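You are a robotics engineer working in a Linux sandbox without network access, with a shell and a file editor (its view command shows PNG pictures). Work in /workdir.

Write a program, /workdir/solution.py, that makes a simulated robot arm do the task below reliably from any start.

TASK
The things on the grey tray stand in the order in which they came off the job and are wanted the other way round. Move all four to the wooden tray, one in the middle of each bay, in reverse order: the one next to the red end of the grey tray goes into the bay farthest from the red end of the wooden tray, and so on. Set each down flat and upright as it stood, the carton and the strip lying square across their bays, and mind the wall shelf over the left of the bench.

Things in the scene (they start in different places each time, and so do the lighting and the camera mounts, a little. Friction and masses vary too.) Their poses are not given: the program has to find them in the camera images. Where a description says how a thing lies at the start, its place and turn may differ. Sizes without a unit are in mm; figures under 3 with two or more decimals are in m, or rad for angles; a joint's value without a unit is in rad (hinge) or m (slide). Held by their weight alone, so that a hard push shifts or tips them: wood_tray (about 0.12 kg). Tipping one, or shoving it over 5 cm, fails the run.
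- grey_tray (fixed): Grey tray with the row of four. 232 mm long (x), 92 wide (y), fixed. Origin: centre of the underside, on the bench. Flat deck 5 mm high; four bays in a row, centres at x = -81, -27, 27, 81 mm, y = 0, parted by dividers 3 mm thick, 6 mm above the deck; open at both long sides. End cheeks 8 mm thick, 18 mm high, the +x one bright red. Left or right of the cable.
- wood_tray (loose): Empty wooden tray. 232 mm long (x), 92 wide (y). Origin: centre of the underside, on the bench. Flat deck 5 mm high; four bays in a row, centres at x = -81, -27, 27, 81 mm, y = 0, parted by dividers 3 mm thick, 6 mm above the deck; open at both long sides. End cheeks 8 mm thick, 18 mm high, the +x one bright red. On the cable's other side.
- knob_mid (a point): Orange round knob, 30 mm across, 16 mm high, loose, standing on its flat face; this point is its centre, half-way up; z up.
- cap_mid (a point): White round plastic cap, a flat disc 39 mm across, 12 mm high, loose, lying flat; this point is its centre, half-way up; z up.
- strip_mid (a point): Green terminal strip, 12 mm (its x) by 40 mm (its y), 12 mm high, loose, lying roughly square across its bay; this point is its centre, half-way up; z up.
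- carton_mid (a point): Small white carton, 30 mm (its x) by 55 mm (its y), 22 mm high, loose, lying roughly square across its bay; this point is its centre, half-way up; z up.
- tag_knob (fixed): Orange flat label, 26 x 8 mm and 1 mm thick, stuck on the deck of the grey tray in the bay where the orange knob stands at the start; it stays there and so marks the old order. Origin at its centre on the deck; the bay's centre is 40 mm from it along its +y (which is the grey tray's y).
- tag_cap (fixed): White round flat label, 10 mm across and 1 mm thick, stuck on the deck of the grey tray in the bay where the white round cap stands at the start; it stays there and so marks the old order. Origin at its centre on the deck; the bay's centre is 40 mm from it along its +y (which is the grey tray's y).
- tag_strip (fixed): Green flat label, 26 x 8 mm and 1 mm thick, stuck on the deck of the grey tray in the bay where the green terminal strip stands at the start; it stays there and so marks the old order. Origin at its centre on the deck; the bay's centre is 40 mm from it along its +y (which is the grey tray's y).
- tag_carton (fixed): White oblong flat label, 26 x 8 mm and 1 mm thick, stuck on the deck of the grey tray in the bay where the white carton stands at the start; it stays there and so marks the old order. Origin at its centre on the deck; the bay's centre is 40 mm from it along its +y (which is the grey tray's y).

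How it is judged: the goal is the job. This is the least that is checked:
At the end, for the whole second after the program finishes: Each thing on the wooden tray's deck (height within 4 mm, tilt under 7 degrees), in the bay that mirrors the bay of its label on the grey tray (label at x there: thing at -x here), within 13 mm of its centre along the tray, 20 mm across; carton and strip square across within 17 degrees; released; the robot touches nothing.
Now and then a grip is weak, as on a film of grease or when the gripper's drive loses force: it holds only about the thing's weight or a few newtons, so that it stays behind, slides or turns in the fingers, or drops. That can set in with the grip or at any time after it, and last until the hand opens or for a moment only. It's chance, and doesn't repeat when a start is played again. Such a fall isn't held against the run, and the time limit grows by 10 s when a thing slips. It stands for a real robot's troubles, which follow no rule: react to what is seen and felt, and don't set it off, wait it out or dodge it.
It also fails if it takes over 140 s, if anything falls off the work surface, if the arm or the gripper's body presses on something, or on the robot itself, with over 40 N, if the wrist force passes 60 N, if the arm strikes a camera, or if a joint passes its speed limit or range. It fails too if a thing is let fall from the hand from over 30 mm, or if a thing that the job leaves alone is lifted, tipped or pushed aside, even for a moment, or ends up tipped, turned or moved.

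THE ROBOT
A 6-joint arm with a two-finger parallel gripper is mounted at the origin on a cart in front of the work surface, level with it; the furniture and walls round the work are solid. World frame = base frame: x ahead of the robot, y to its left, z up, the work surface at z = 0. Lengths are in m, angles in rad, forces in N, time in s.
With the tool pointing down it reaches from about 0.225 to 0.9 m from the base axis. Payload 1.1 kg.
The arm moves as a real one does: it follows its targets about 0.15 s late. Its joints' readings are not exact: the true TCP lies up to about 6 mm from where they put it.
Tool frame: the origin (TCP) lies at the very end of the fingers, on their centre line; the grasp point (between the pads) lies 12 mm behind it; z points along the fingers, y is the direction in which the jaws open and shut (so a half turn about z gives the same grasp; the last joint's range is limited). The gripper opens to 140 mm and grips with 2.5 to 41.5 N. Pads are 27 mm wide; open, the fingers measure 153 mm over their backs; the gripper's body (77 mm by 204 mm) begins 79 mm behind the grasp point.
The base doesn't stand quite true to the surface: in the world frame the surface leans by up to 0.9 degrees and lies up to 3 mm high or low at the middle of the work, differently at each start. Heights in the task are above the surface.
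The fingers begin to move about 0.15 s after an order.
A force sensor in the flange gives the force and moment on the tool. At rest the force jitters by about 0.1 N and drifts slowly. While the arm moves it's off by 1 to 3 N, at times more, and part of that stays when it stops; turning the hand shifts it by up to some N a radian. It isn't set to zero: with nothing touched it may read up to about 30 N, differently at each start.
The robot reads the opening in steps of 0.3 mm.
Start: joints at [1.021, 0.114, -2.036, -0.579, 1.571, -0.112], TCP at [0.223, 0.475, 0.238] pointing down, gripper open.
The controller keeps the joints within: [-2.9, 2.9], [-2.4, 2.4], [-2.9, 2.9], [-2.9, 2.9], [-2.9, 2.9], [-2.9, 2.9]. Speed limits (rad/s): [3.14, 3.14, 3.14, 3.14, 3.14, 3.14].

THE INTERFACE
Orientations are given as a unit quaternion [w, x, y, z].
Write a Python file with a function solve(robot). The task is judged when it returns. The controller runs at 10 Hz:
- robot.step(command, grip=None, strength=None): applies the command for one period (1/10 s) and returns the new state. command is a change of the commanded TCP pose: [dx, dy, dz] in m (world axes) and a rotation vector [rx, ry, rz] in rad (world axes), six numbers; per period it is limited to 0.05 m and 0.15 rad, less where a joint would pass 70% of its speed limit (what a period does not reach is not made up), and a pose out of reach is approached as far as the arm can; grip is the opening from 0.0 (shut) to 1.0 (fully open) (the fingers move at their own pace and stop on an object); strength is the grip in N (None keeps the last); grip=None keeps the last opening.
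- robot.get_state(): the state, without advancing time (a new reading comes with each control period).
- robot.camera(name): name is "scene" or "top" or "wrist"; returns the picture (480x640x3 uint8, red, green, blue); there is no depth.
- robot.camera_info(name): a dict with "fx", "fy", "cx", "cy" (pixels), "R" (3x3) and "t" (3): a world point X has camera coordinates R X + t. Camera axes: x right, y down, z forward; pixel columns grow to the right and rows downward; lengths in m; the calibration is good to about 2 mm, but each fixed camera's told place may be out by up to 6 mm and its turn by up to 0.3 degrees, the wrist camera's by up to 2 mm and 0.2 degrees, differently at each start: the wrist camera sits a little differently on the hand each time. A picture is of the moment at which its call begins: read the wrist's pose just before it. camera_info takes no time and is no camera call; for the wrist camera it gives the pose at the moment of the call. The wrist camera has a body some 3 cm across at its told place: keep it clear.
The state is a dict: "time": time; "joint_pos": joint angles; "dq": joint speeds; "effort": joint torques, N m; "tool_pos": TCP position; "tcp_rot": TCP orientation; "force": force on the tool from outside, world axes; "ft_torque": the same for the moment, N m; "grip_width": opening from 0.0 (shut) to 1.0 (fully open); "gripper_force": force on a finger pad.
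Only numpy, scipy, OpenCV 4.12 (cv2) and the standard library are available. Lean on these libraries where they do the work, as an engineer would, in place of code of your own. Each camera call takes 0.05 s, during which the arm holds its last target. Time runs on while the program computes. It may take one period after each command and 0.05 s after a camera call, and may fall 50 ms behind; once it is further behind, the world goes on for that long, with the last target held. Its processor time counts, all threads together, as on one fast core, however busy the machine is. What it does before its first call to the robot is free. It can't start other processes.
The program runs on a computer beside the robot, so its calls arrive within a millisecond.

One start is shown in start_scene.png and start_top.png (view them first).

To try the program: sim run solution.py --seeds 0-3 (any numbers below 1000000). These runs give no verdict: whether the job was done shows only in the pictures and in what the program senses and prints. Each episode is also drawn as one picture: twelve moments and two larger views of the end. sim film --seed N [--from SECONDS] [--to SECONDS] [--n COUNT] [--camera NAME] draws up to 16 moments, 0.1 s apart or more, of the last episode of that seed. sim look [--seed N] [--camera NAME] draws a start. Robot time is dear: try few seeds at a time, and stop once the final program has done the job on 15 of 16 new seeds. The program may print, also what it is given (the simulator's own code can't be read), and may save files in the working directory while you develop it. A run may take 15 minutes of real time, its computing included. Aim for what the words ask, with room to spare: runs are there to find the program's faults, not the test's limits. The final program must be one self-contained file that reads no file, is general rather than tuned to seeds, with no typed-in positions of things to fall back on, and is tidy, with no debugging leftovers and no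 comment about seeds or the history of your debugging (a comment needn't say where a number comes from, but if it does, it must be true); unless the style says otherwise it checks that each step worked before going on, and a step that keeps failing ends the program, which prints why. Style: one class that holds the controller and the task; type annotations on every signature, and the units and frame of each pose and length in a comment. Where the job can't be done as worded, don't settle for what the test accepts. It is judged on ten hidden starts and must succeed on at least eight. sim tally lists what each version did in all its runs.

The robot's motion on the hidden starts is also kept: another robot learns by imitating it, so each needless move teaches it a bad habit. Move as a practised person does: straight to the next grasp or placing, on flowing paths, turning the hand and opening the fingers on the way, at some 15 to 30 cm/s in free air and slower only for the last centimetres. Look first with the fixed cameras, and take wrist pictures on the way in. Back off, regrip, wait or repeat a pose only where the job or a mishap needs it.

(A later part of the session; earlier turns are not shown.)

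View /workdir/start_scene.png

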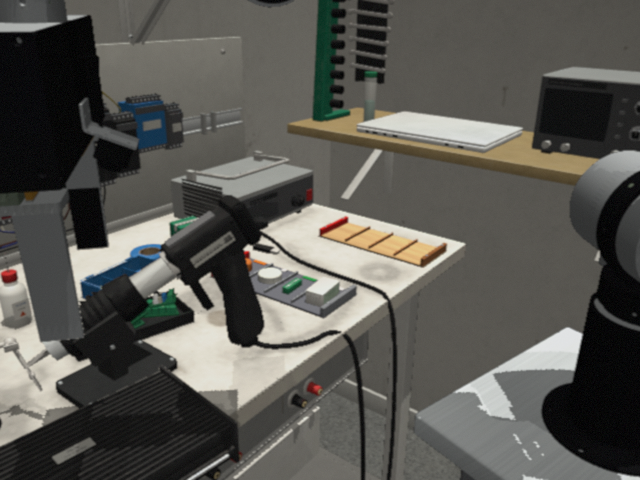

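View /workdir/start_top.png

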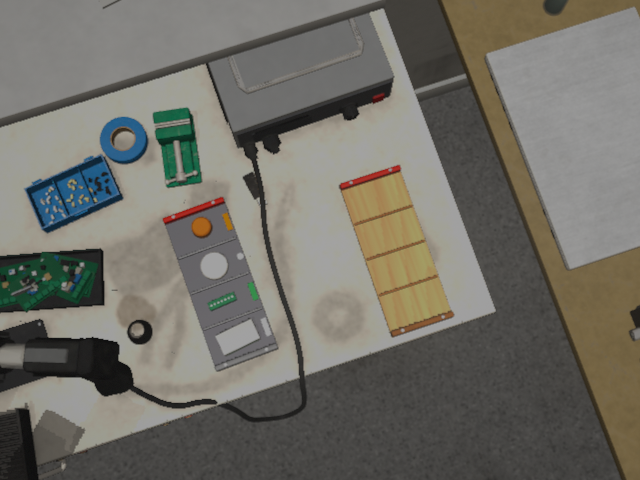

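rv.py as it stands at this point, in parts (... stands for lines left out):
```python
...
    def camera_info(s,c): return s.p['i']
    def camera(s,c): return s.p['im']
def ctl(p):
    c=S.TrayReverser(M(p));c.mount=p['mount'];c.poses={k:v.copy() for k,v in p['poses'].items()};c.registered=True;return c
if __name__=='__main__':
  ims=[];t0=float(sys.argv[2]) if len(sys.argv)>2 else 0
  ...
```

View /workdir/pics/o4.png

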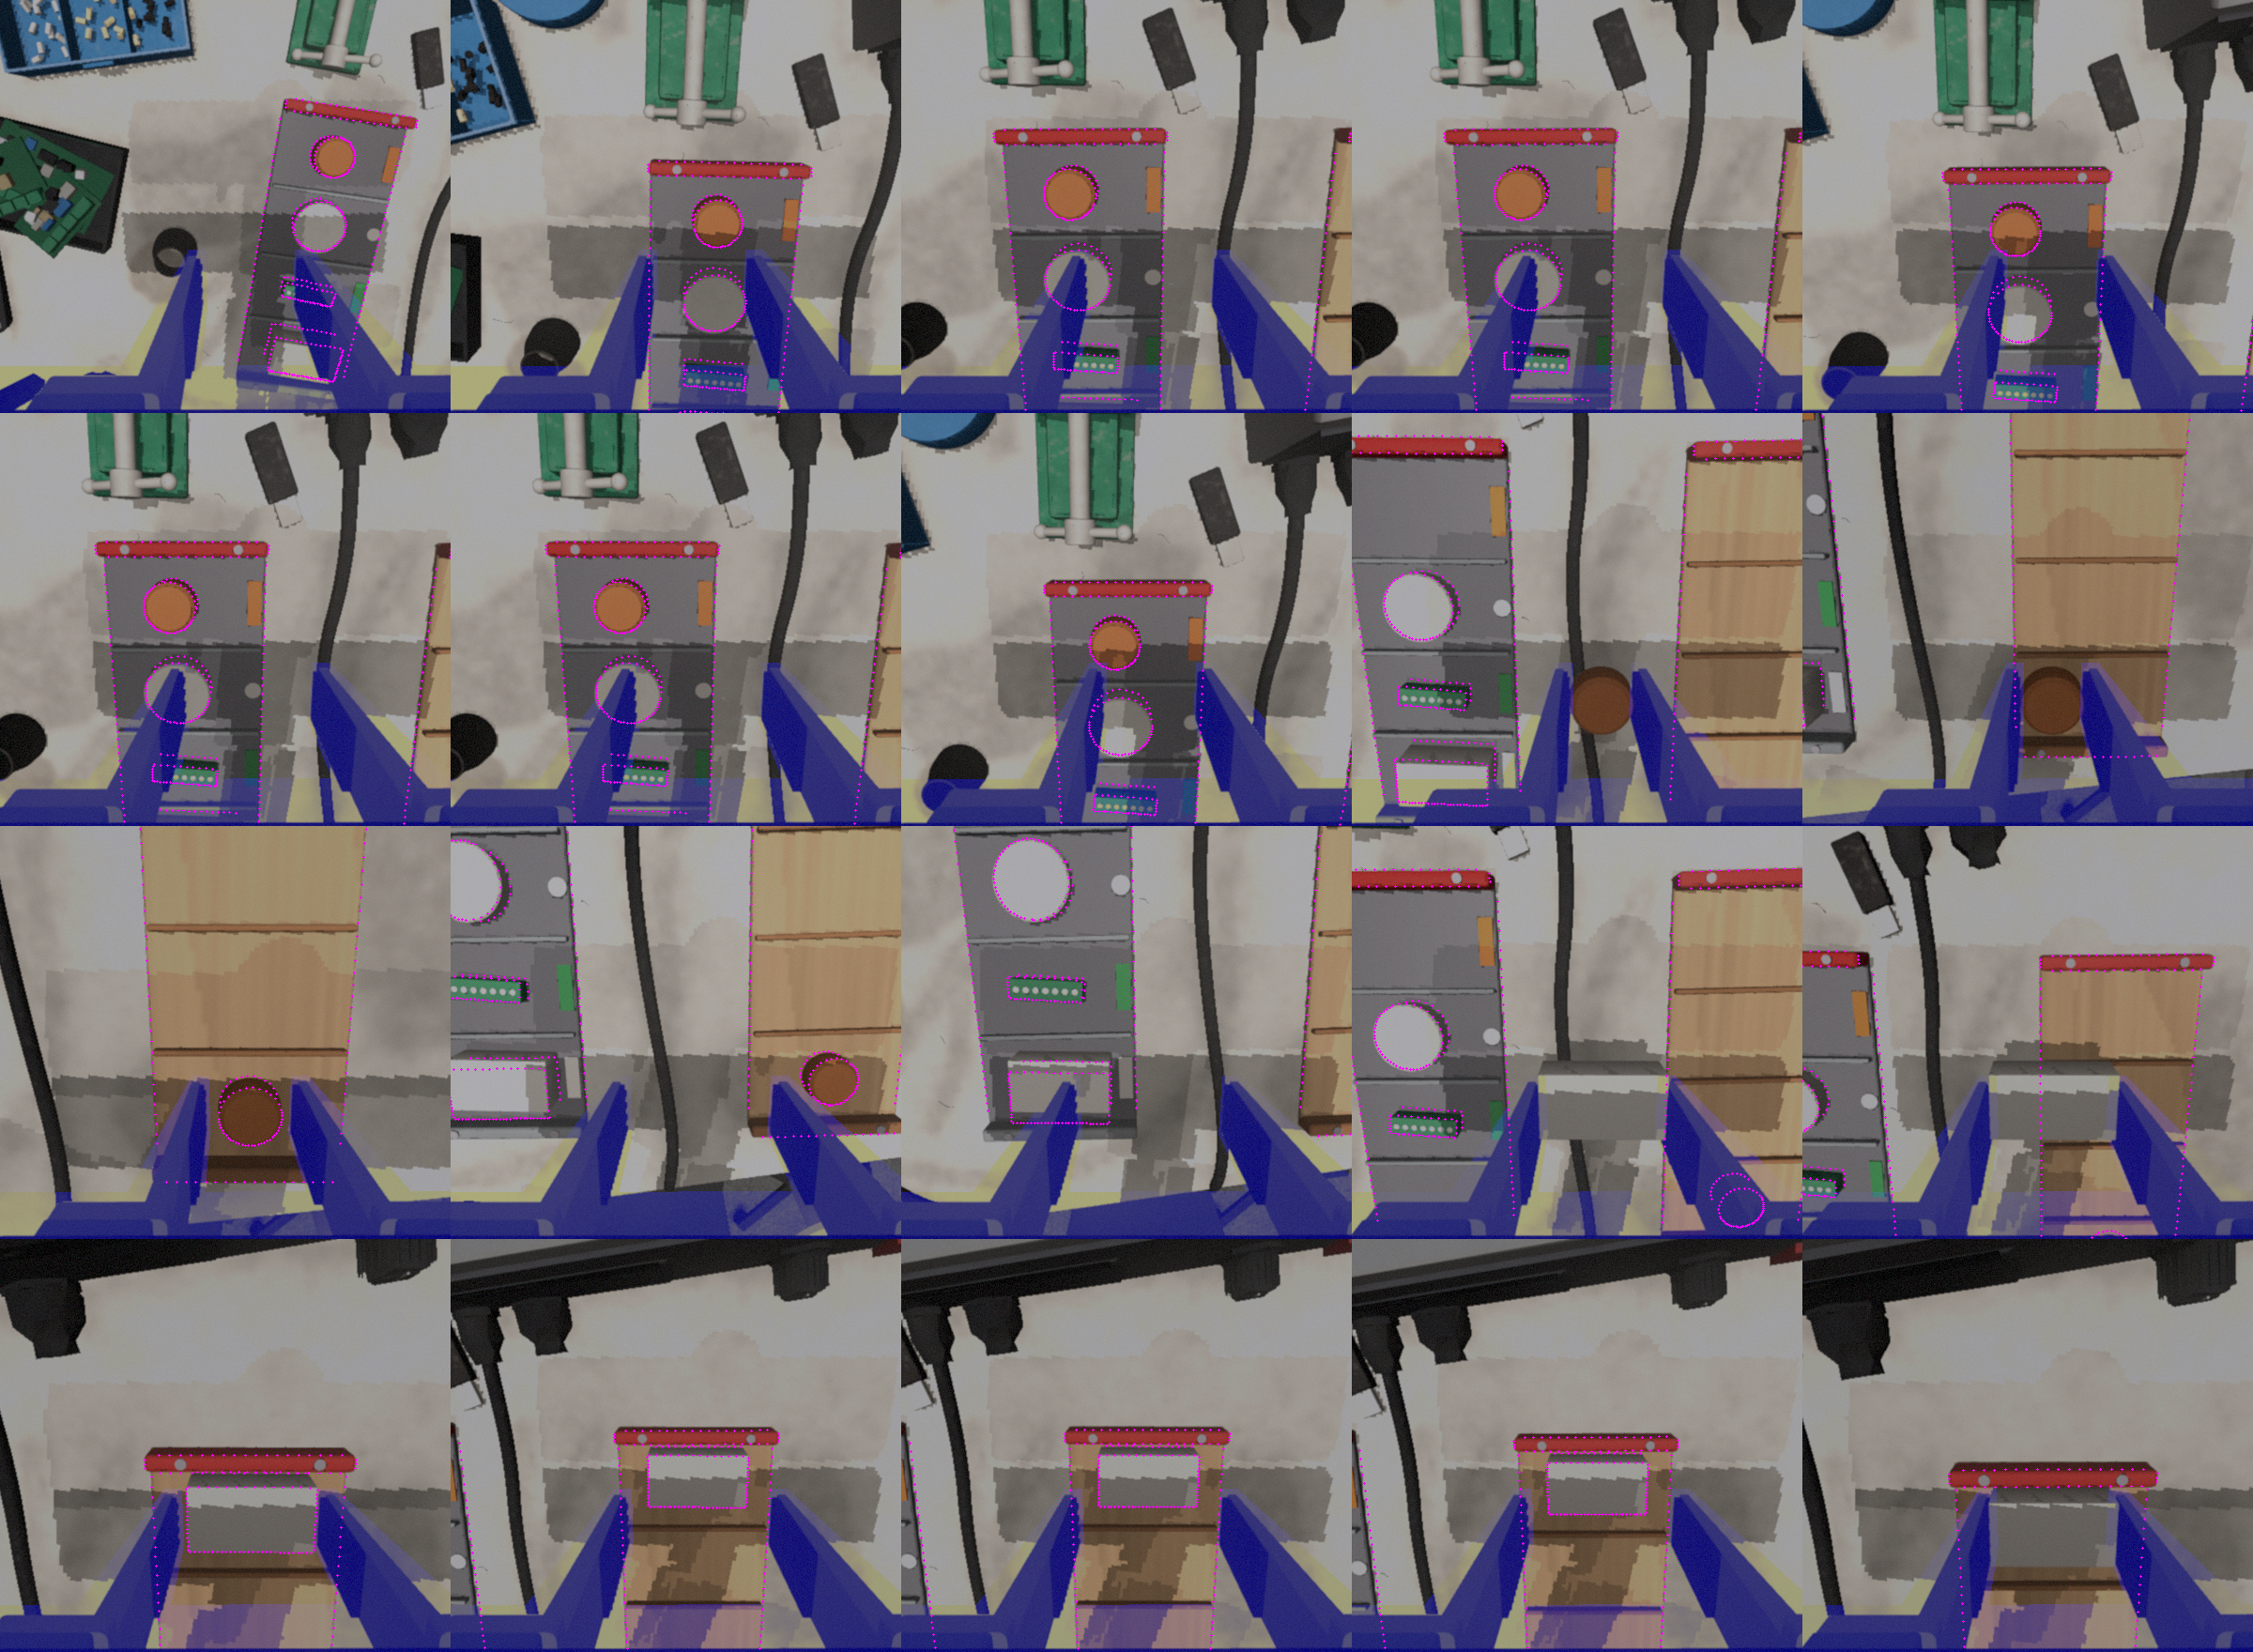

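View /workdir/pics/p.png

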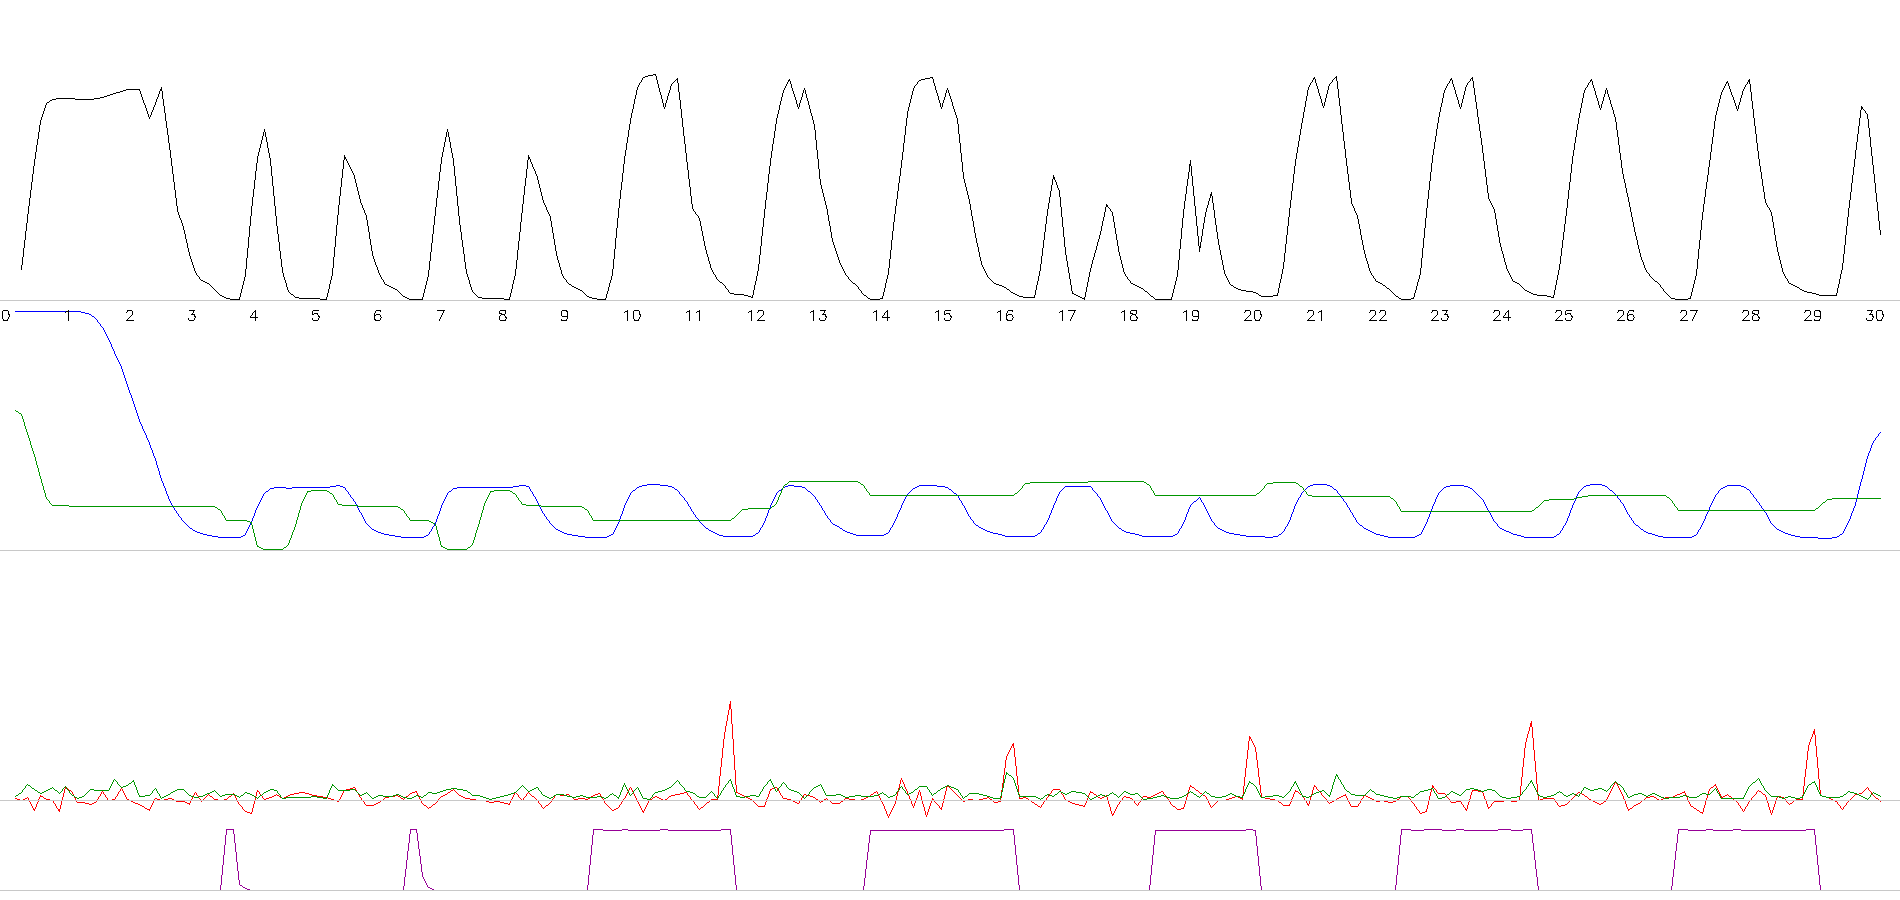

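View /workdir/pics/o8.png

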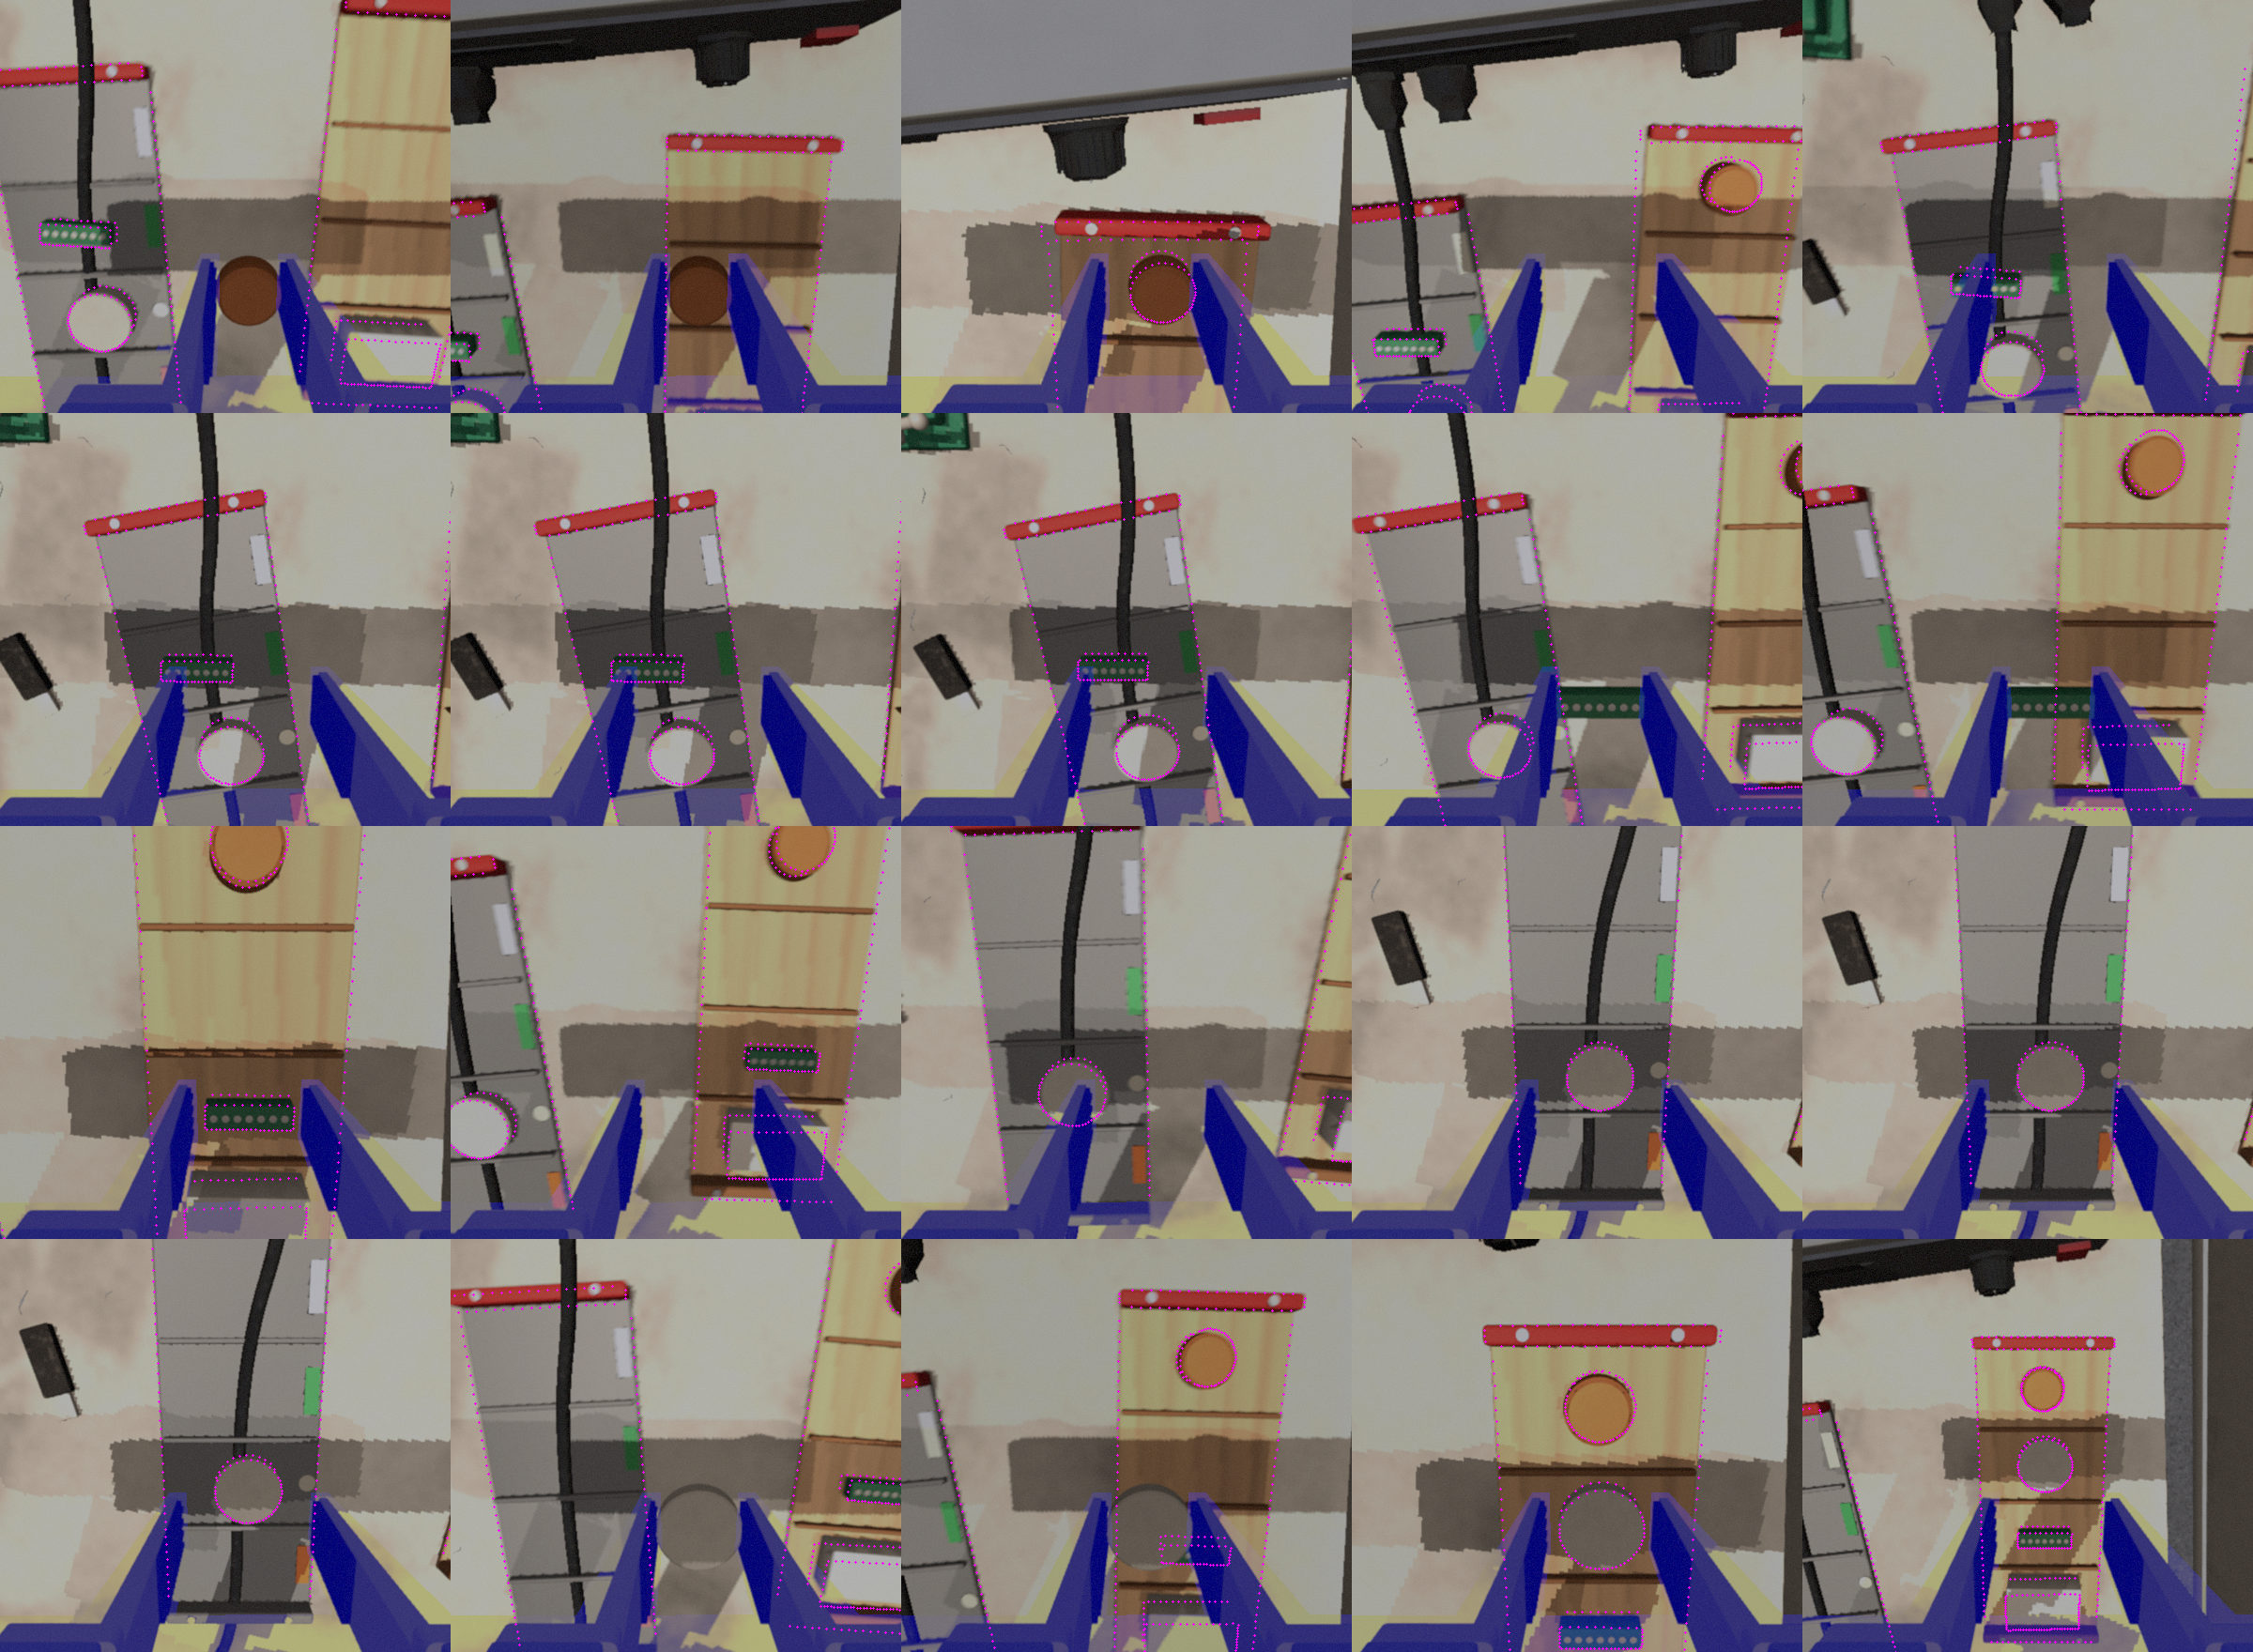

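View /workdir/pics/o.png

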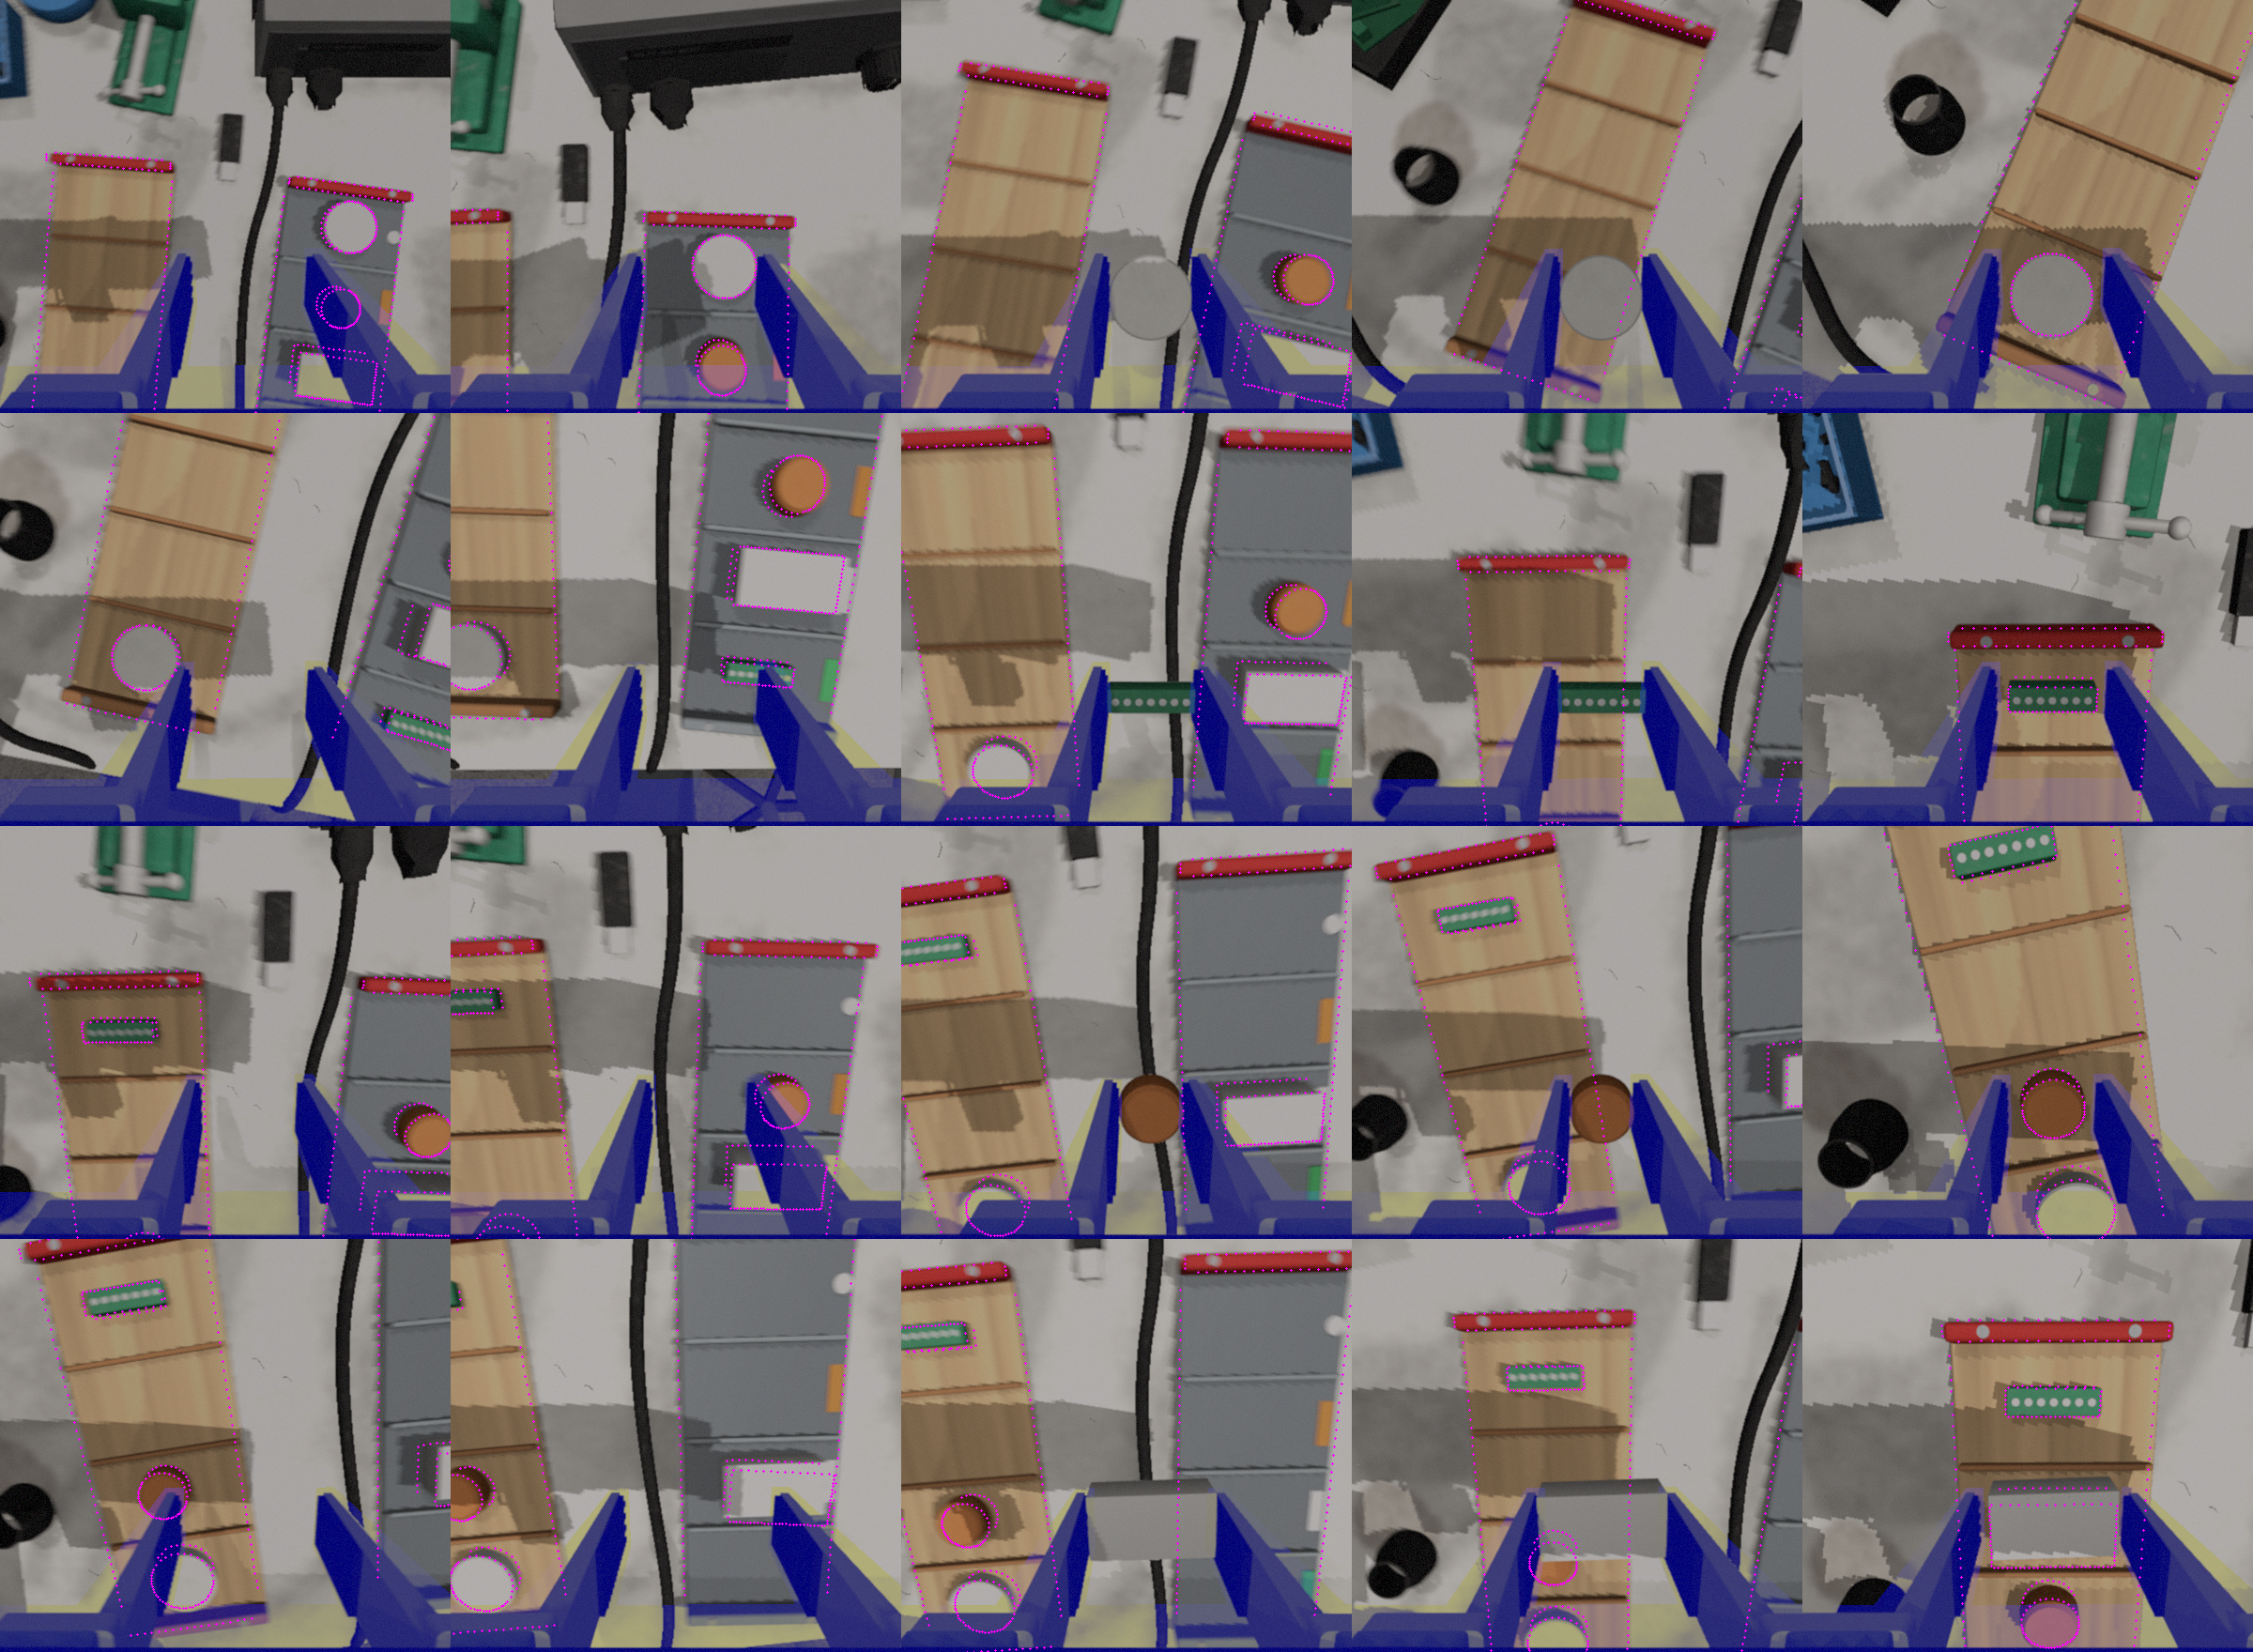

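```bash
cd /workdir; cat > ed.py <<'E'
class Ed:
    def __enter__(s): s.s=open('solution.py').read(); return s
    def __exit__(s,t,*a):
        if t is None: open('solution.py','w').write(s.s)
    def rep(s,a,b):
        assert s.s.count(a)==1,(s.s.count(a),a); s.s=s.s.replace(a,b)
    def span(s,a,b,new):
        i=s.s.index(a);j=s.s.index(b,i);s.s=s.s[:i]+new+s.s[j:]
E
python3 - <<'E'
from ed import Ed
with Ed() as e:
    e.rep('''ROUND = {"knob"''','''ON_WOOD = {"knob": (1.0, 0.0, -1.8), "cap": COOL, "strip": GREEN, "carton": COOL}
ROUND = {"knob"''')
    e.rep("RED, WARM, GREEN = (1.0, -1.5, 0.5), (1.0, 0.0, -1.0), (-1.5, 1.5, 0.0)","RED, GREEN, WARM, COOL = (1.0, -1.5, 0.5), (-1.5, 1.5, 0.0), (1.0, 0.0, -1.0), (-1.0, 0.0, 1.0)")
    e.rep('''self.outlines = {name: self._outline(name) for name in [*COLOUR, "bench"]}
        self.registered = False  # whether the wrist camera has corrected the top camera's map''','''self.outlines = {(name, ground): self._outline(name, ground) for name in [*COLOUR, "bench"]
                         for ground in ("grey", "wood", "bench")}
        self.sighted: set[str] = set()  # trays that the wrist camera has seen''')
    e.span("    def _pick(self","    def _inspect",'''    def _pick(self, name: str, grasp: Array) -> None:
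        def goal() -> Array:
            return self._hand_pose(name, self.poses[name], grasp)

        width = float(self._width(name, grasp))
        opening = width + 2 * grasp[5]
        self._start_route(goal(), opening)
        if self.hand[2] < CARRY / 2:
            self._follow(self.left[0] - STRAIGHT)
        self.opening = opening
        if self._land(self._nearest_tray(self.poses[name]), goal):
            if self.hand[2] - self.route[-1, 2] > 0.005:
                raise RuntimeError("a finger came down on something")
            self.hand[2] += 0.001
        self._move_fingers(0.0)
        self.held_width = self.state["grip_width"] * STROKE
        if abs(self.held_width - width) > 0.004:
            self._move_fingers(opening)
            raise RuntimeError(f"the fingers closed to {self.held_width * 1000:.0f} mm")
        self.held = name

    def _place(self, name: str, grasp: Array) -> None:
        def goal() -> Array:
            return self._hand_pose(name, self._target(name), grasp)

        self._start_route(goal(), self.held_width)
        touched = self._land("wood", goal)
        for _ in range(5):
            if touched:
                break
            self._step(self.hand - (0, 0, 0.0012, 0, 0, 0))
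            touched = self._touches()
        self.held = None
        self._move_fingers(self.held_width + 2 * min(grasp[5], 0.006))
        view = self._look("wrist")
        self._sight_tray(view, "wood")
        self.poses[name] = self._target(name)
        if not self._sight_thing(view, name, 0.012) or not self._in_bay(name):
            raise RuntimeError("not seen in the middle of its bay after the release")

    def _land(self, tray: str, goal: Callable[[], Array]) -> bool:
        """Finish the route, aiming it by wrist pictures of the tray; True if it ends on a touch."""
        for left in (0.03,) if tray in self.sighted else (0.12, 0.03):  # m still to go
            self._follow(left)
            self._sight_tray(self._look("wrist"), tray)
            self._retarget(goal())
        if tray not in self.sighted:
            self._brake()
            raise RuntimeError(f"the wrist camera does not see the {tray} tray")
        return self._follow(0.0, feel=True)

''')
    e.rep("from typing import Any","from typing import Any, Callable")
    e.rep("self._move_fingers(max(self.opening, 0.06))","self._move_fingers(self.opening)")
    e.span("    def _sight_tray","    def _sight_thing",'''    def _sight_tray(self, view: View, name: str) -> None:
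        """Refine a tray's pose, and with it the things on it; at first, the whole map."""
        view = self._without_cable(view)
        old, known = self.poses[name], name in self.sighted
        score, pose = self._search(view, name, old, 0.007 if known else 0.02, (0.0, -0.02, 0.02))
        if score < 0.2:
            return
        spread = (0.002, 0.002, 0.0015, 0.01) if known else (0.01, 0.01, 0.003, 0.02)
        pose = self._fit(view, name, pose, old, spread)
        for key, other in list(self.poses.items()):
            if key in SIZE and self._ground(other) == name:
                self.poses[key] = self._offset(pose, self._local(old, other))
                self.poses[key][3] += other[3] - old[3]
            elif not self.sighted:
                self.poses[key] = other + np.r_[(pose - old)[:3], 0]
        self.poses[name] = pose
        self.sighted.add(name)

''')
    e.span("    def _rested","    @staticmethod\n    def _turns",'''    def _ground(self, pose: Array) -> str:
        """What lies under a pose: one of the trays, or the bench."""
        tray = self._nearest_tray(pose)
        x, y, _ = self._local(self.poses[tray], pose)
        return tray if abs(x) < HALF_LENGTH and abs(y) < HALF_WIDTH else "bench"

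    def _rested(self, pose: Array) -> Array:
        """The flat pose at the height of the deck or the bench under it."""
        height = self.poses[self._nearest_tray(pose)][2] + DECK * (self._ground(pose) != "bench")
        return np.r_[pose[:2], height, pose[3]]

''')
    e.rep("def _outline(name: str) -> Array:\n","def _outline(name: str, ground: str) -> Array:\n        \"\"\"The outline of the bench, of a tray, or of a thing as it shows on that ground.\"\"\"\n")
    e.span("            rows = np.vstack([edge(a, b, top","        x, y, colour = HALF",'''            colour = ON_WOOD[name] if ground == "wood" else COLOUR[name]
            rows = np.vstack([edge(a, b, top, 0.0, colour, round(np.linalg.norm(b - a) / 0.002))
                              for a, b in zip(corners, corners[1:])])
            if colour == WHITE and ground == "bench":
                rows[:, 6] = top  # white on white: only the walls are darker
            elif colour != COOL:
                rows[::2, 6] = top  # a wall shows its upper or its lower edge, as the light falls
            return rows
''')
    e.span("    def _silhouette","    def _edges",'''    def _silhouette(self, view: View, name: str, pose: Array) -> tuple[Array, Array, Array, Array]:
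        """An outline at a flat pose: world points, pixels, outward image normals and colours."""
        outline = self.outlines[name, self._ground(pose) if name in SIZE else "bench"]
        turn = self._about_z(pose[3])
        points, normals = outline[:, :3] @ turn.T + pose[:3], outline[:, 3:6] @ turn.T
        facing = ((view["eye"] - points) * normals).sum(1) > 0
        points[facing, 2] = pose[2] + outline[facing, 6]
        pixels, outward = self._edges(view, points, np.cross((0, 0, 1), normals))
        return points, pixels, outward, np.float32(outline[:, 7:])

''')
    e.rep("        colours = np.float32(self.outlines[name][:, 7:])\n","")
    e.rep("points, pixels, normals = self._silhouette(view, name, trial)","points, pixels, normals, colours = self._silhouette(view, name, trial)")
    e.rep("points, pixels, normals = self._silhouette(view, name, pose)","points, pixels, normals, colours = self._silhouette(view, name, pose)")
    e.rep("""normals, self.outlines[name][:, 7:],
                                      motions, reach, prior - pose, np.array(spread))""","""normals, colours, motions, reach,
                                      prior - pose, np.array(spread))""")
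    e.rep("return Rotation.from_rotvec((0, 0, yaw)).as_matrix()","cos, sin = np.cos(yaw), np.sin(yaw)\n        return np.array([[cos, -sin, 0], [sin, cos, 0], [0, 0, 1]])")
    e.rep('''if so, it stops at that height."""''','''if so, it takes the load off."""''')
    e.rep('''self.hand[2] = self.state["tool_pos"][2]\n''','''self.hand[2] = self.state["tool_pos"][2] + 0.001\n''')
    e.rep("ATTEMPTS = 4","ATTEMPTS = 6")
    e.rep("""            self._brake()
            raise RuntimeError("slipped""","""            self.opening = self.held_width + 0.014
            self._brake()
            raise RuntimeError("slipped""")
    e.rep("lifts = [0.005] + [0.009, 0.015] if depth > 0.02 else [0.003, 0.008]","lifts = (0.005, 0.009, 0.015) if depth > 0.02 else (0.0035, 0.008)")
    e.rep("for share in (0.45, 0.6, 0.7, 0.8) for drop in (0.0, 0.03)]","for share in (0.45, 0.6, 0.7, 0.8) for drop in (0.0, 0.015)]")
E
sed -i 's/c.registered=True/c.sighted={"grey","wood"}/' rv.py
cat > hook1.txt <<'E'


def _HOOK(r,grip,strength):
    c=r.c; d=r.__dict__.setdefault('d',dict(done=set(),n=0,rng=np.random.default_rng(int(abs(c.poses['wood'][0])*1e6)),at=None))
    if d['n']>0: d['n']-=1; return (c.held_width+.003)/STROKE,strength
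    if c.held and c.held not in d['done']:
        if d['at'] is None: d['at']=d['rng'].uniform(.15,.6)
        if 1-np.interp(c.clock,c.times,c.left)/c.left[0]>d['at']-.1:
            print(f"    DROP {c.held} at {d['at']:.2f} t={c.state['time']:.1f}");d['done'].add(c.held);d['at']=None;d['n']=1; return (c.held_width+.003)/STROKE,strength
    return grip,strength
E
python3 - <<'E'
s=open('tail.txt').read()
s=s.replace("_HOOK=None",'''    def _find(s,n):
        super()._find(n); print(f"    {s.state['time']:.1f} found {n} on {s._ground(s.poses[n])} {(s.poses[n]*1000).round()} score {s._sc:.2f}")
    def _search(s,*a):
        r=super()._search(*a); s._sc=r[0]; return r
_HOOK=None''')
open('tail.txt','w').write(s)
E
python3 offl.py | grep -E "route -?[0-9] |^\[|Err|room [0-9] "; sh dev.sh 5,6,9 hook1.txt
```

```text
    carton -0.027  | [  0. -20.   0.] [5. 0. 7.] room 11 f 10.0 route 11 1.9s | [  0. -20.   3.] [ 5. -5.  7.] room 9 f 8.8 route 9 1.9s 0.04
    cap -0.081  | [0. 0. 0.] [3.5 0.  7. ] room 11 f 9.2 route 7 3.2s | [0. 0. 0.] [3.5 0.  7. ] room 11 f 10.0 route 11 1.9s 0.01
[0.009 0.003 0.007 0.001 0.002] [0.011 0.01  0.011 0.073 0.031] [0.011 0.01  0.011 0.01  0.002]
seed 5: ran (34.43 s, 2.08 s of it while the program computed)
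  peaks (forces smoothed over 0.04 s; joint_speed as a share of its limit): {'wrist_N': 14.55, 'joint_speed': 0.4}
  printed:
    0.0 knob -0.081 [0. 0. 0.] [ 4. 10. 17.] -> [0. 0. 0.] [4. 0. 7.]
        DROP knob at 0.28 t=5.0
    knob: slipped out of the fingers
        6.0 found knob on bench [603. -69.  -3. 131.] score 0.75
    6.0 knob -0.081 [0. 0. 0.] [4. 0. 7.] -> [0. 0. 0.] [4. 0. 7.]
        touch place dz -1.9 F [-3.  -0.1  7.8]
    10.0 strip 0.081 [0. 0. 0.] [ 4.  5. 12.] -> [0. 0. 0.] [4. 0. 7.]
        DROP strip at 0.36 t=12.6
    strip: slipped out of the fingers
        13.6 found strip on wood [ 575.   36.    5. 1712.] score 0.42
    13.6 strip 0.081 [0. 0. 0.] [4. 0. 7.] -> [0. 0. 0.] [4. 0. 7.]
    strip: the fingers closed to 2 mm
        18.3 found strip on wood [  623.    46.     6. -3011.] score 0.47
    18.3 strip 0.081 [0. 0. 0.] [4. 0. 7.] -> [0. 0. 0.] [4. 0. 7.]
        touch PICK dz 11.4 F [-4.3 -1.4 18.4]
    strip: a finger came down on something
        21.5 found strip on wood [642.  59.   6. 128.] score 0.37
    21.5 strip 0.081 [ 90. -30.   0.] [4. 0. 7.] -> [ 90. -30.   0.] [4. 0. 7.]
    strip: the fingers closed to 8 mm
        25.4 found strip on bench [651.  55.   1. 168.] score 0.37
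    25.4 strip 0.081 [ 0. 20.  3.] [  4. -10.  17.] -> [ 0. 20.  0.] [4. 0. 7.]
    strip: the fingers closed to 1 mm
        30.0 found strip on wood [ 643.    9.    6. -196.] score 0.48
    30.0 strip 0.081 [90. 10.  0.] [4. 0. 7.] -> [90. 10.  0.] [4. 0. 7.]
        touch PICK dz 8.1 F [-4.2  0.2 12.3]
    strip: a finger came down on something
        33.1 found strip on wood [ 629.   25.    6. -202.] score 0.45
    Stopped the strip is not in its bay after 6 attempts
    strip [15.8 -9.4] -18  carton [ -24.5 -209.9] 8  cap [  76.1 -203.9] 4  knob [-1.   0.1] 0
    r/2963_13581.pkl
seed 6: ran (38.18 s, 0.62 s of it while the program computed)
  peaks (forces smoothed over 0.04 s; joint_speed as a share of its limit): {'wrist_N': 49.87, 'joint_speed': 0.23}
  printed:
    0.0 strip -0.081 [0. 0. 0.] [4. 0. 7.] -> [0. 0. 0.] [4. 0. 7.]
        DROP strip at 0.58 t=4.6
    strip: slipped out of the fingers
        5.6 found strip on bench [514. -31.   4. 198.] score 0.70
    5.6 strip -0.081 [0. 0. 0.] [4. 0. 7.] -> [0. 0. 0.] [4. 0. 7.]
    strip: slipped out of the fingers
        8.9 found strip on bench [514. -29.   4. 199.] score 0.64
    8.9 strip -0.081 [0. 0. 0.] [4. 0. 7.] -> [0. 0. 0.] [4. 0. 7.]
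        touch place dz 0.8 F [-1.4  0.9  6.8]
    12.4 knob 0.081 [11. 10.  0.] [4. 0. 7.] -> [ 0. 10.  0.] [4. 0. 7.]
        DROP knob at 0.19 t=15.1
    knob: slipped out of the fingers
        16.1 found knob on grey [423.  96.  10. 312.] score 0.75
    16.1 knob 0.081 [0. 0. 0.] [4. 0. 7.] -> [0. 0. 0.] [4. 0. 7.]
        touch place dz 0.8 F [-1.8  0.5  6.5]
    20.7 carton -0.027 [0. 0. 0.] [5. 0. 7.] -> [0. 0. 0.] [5. 0. 7.]
        DROP carton at 0.21 t=23.4
    carton: slipped out of the fingers
        24.0 found carton on grey [524. 116.  10. 199.] score 0.47
    24.0 carton -0.027 [0. 0. 0.] [5. 0. 7.] -> [0. 0. 0.] [5. 0. 7.]
        touch place dz 1.4 F [-1.4  0.8  5.4]
    28.0 cap 0.027 [0. 0. 0.] [4. 0. 7.] -> [0. 0. 0.] [4. 0. 7.]
        DROP cap at 0.30 t=30.9
    cap: slipped out of the fingers
        31.9 found cap on bench [502.  49.   5. 185.] score 0.54
    31.9 cap 0.027 [22.  0.  0.] [4. 0. 7.] -> [0. 0. 0.] [4. 0. 7.]
        touch place dz 3.0 F [-0.7  0.1  4.8]
    Done
    knob [ 2.4 -0.5] 0  cap [-0.6 -0.5] 0  carton [ 5.9 -0.7] 0  strip [-0.9 -0.2] -0
    r/3182_13648.pkl
seed 9: ran (16.37 s, 0.27 s of it while the program computed)
  peaks (forces smoothed over 0.04 s; joint_speed as a share of its limit): {'wrist_N': 13.52, 'joint_speed': 0.35}
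  printed:
    0.0 cap -0.081 [ 0. 20.  0.] [4. 0. 7.] -> [22. 20.  0.] [4. 0. 7.]
        DROP cap at 0.50 t=5.1
    cap: slipped out of the fingers
        6.1 found cap on bench [528.  60.   0. 607.] score 0.57
    6.1 cap -0.081 [ 0. 20.  0.] [4. 0. 7.] -> [22. 20.  0.] [4. 0. 7.]
        touch place dz 2.2 F [-1.5 -0.6 11.1]
    10.1 knob 0.081 [0. 0. 0.] [4. 0. 7.] -> [0. 0. 0.] [4. 0. 7.]
        DROP knob at 0.55 t=13.2
    knob: slipped out of the fingers
    Stopped the knob cannot be found standing upright
    knob [-33.9 -71.6] -0  strip [ -17.6 -238. ] -5  carton [  97.3 -242.1] -2  cap [0.6 1.4] 0
    r/3072_13579.pkl
seed 5 drawn, picture: /workdir/pics/film_49_5.png
seed 6 drawn, picture: /workdir/pics/film_49_6.png
seed 9 drawn, picture: /workdir/pics/film_49_9.png
3 run
```

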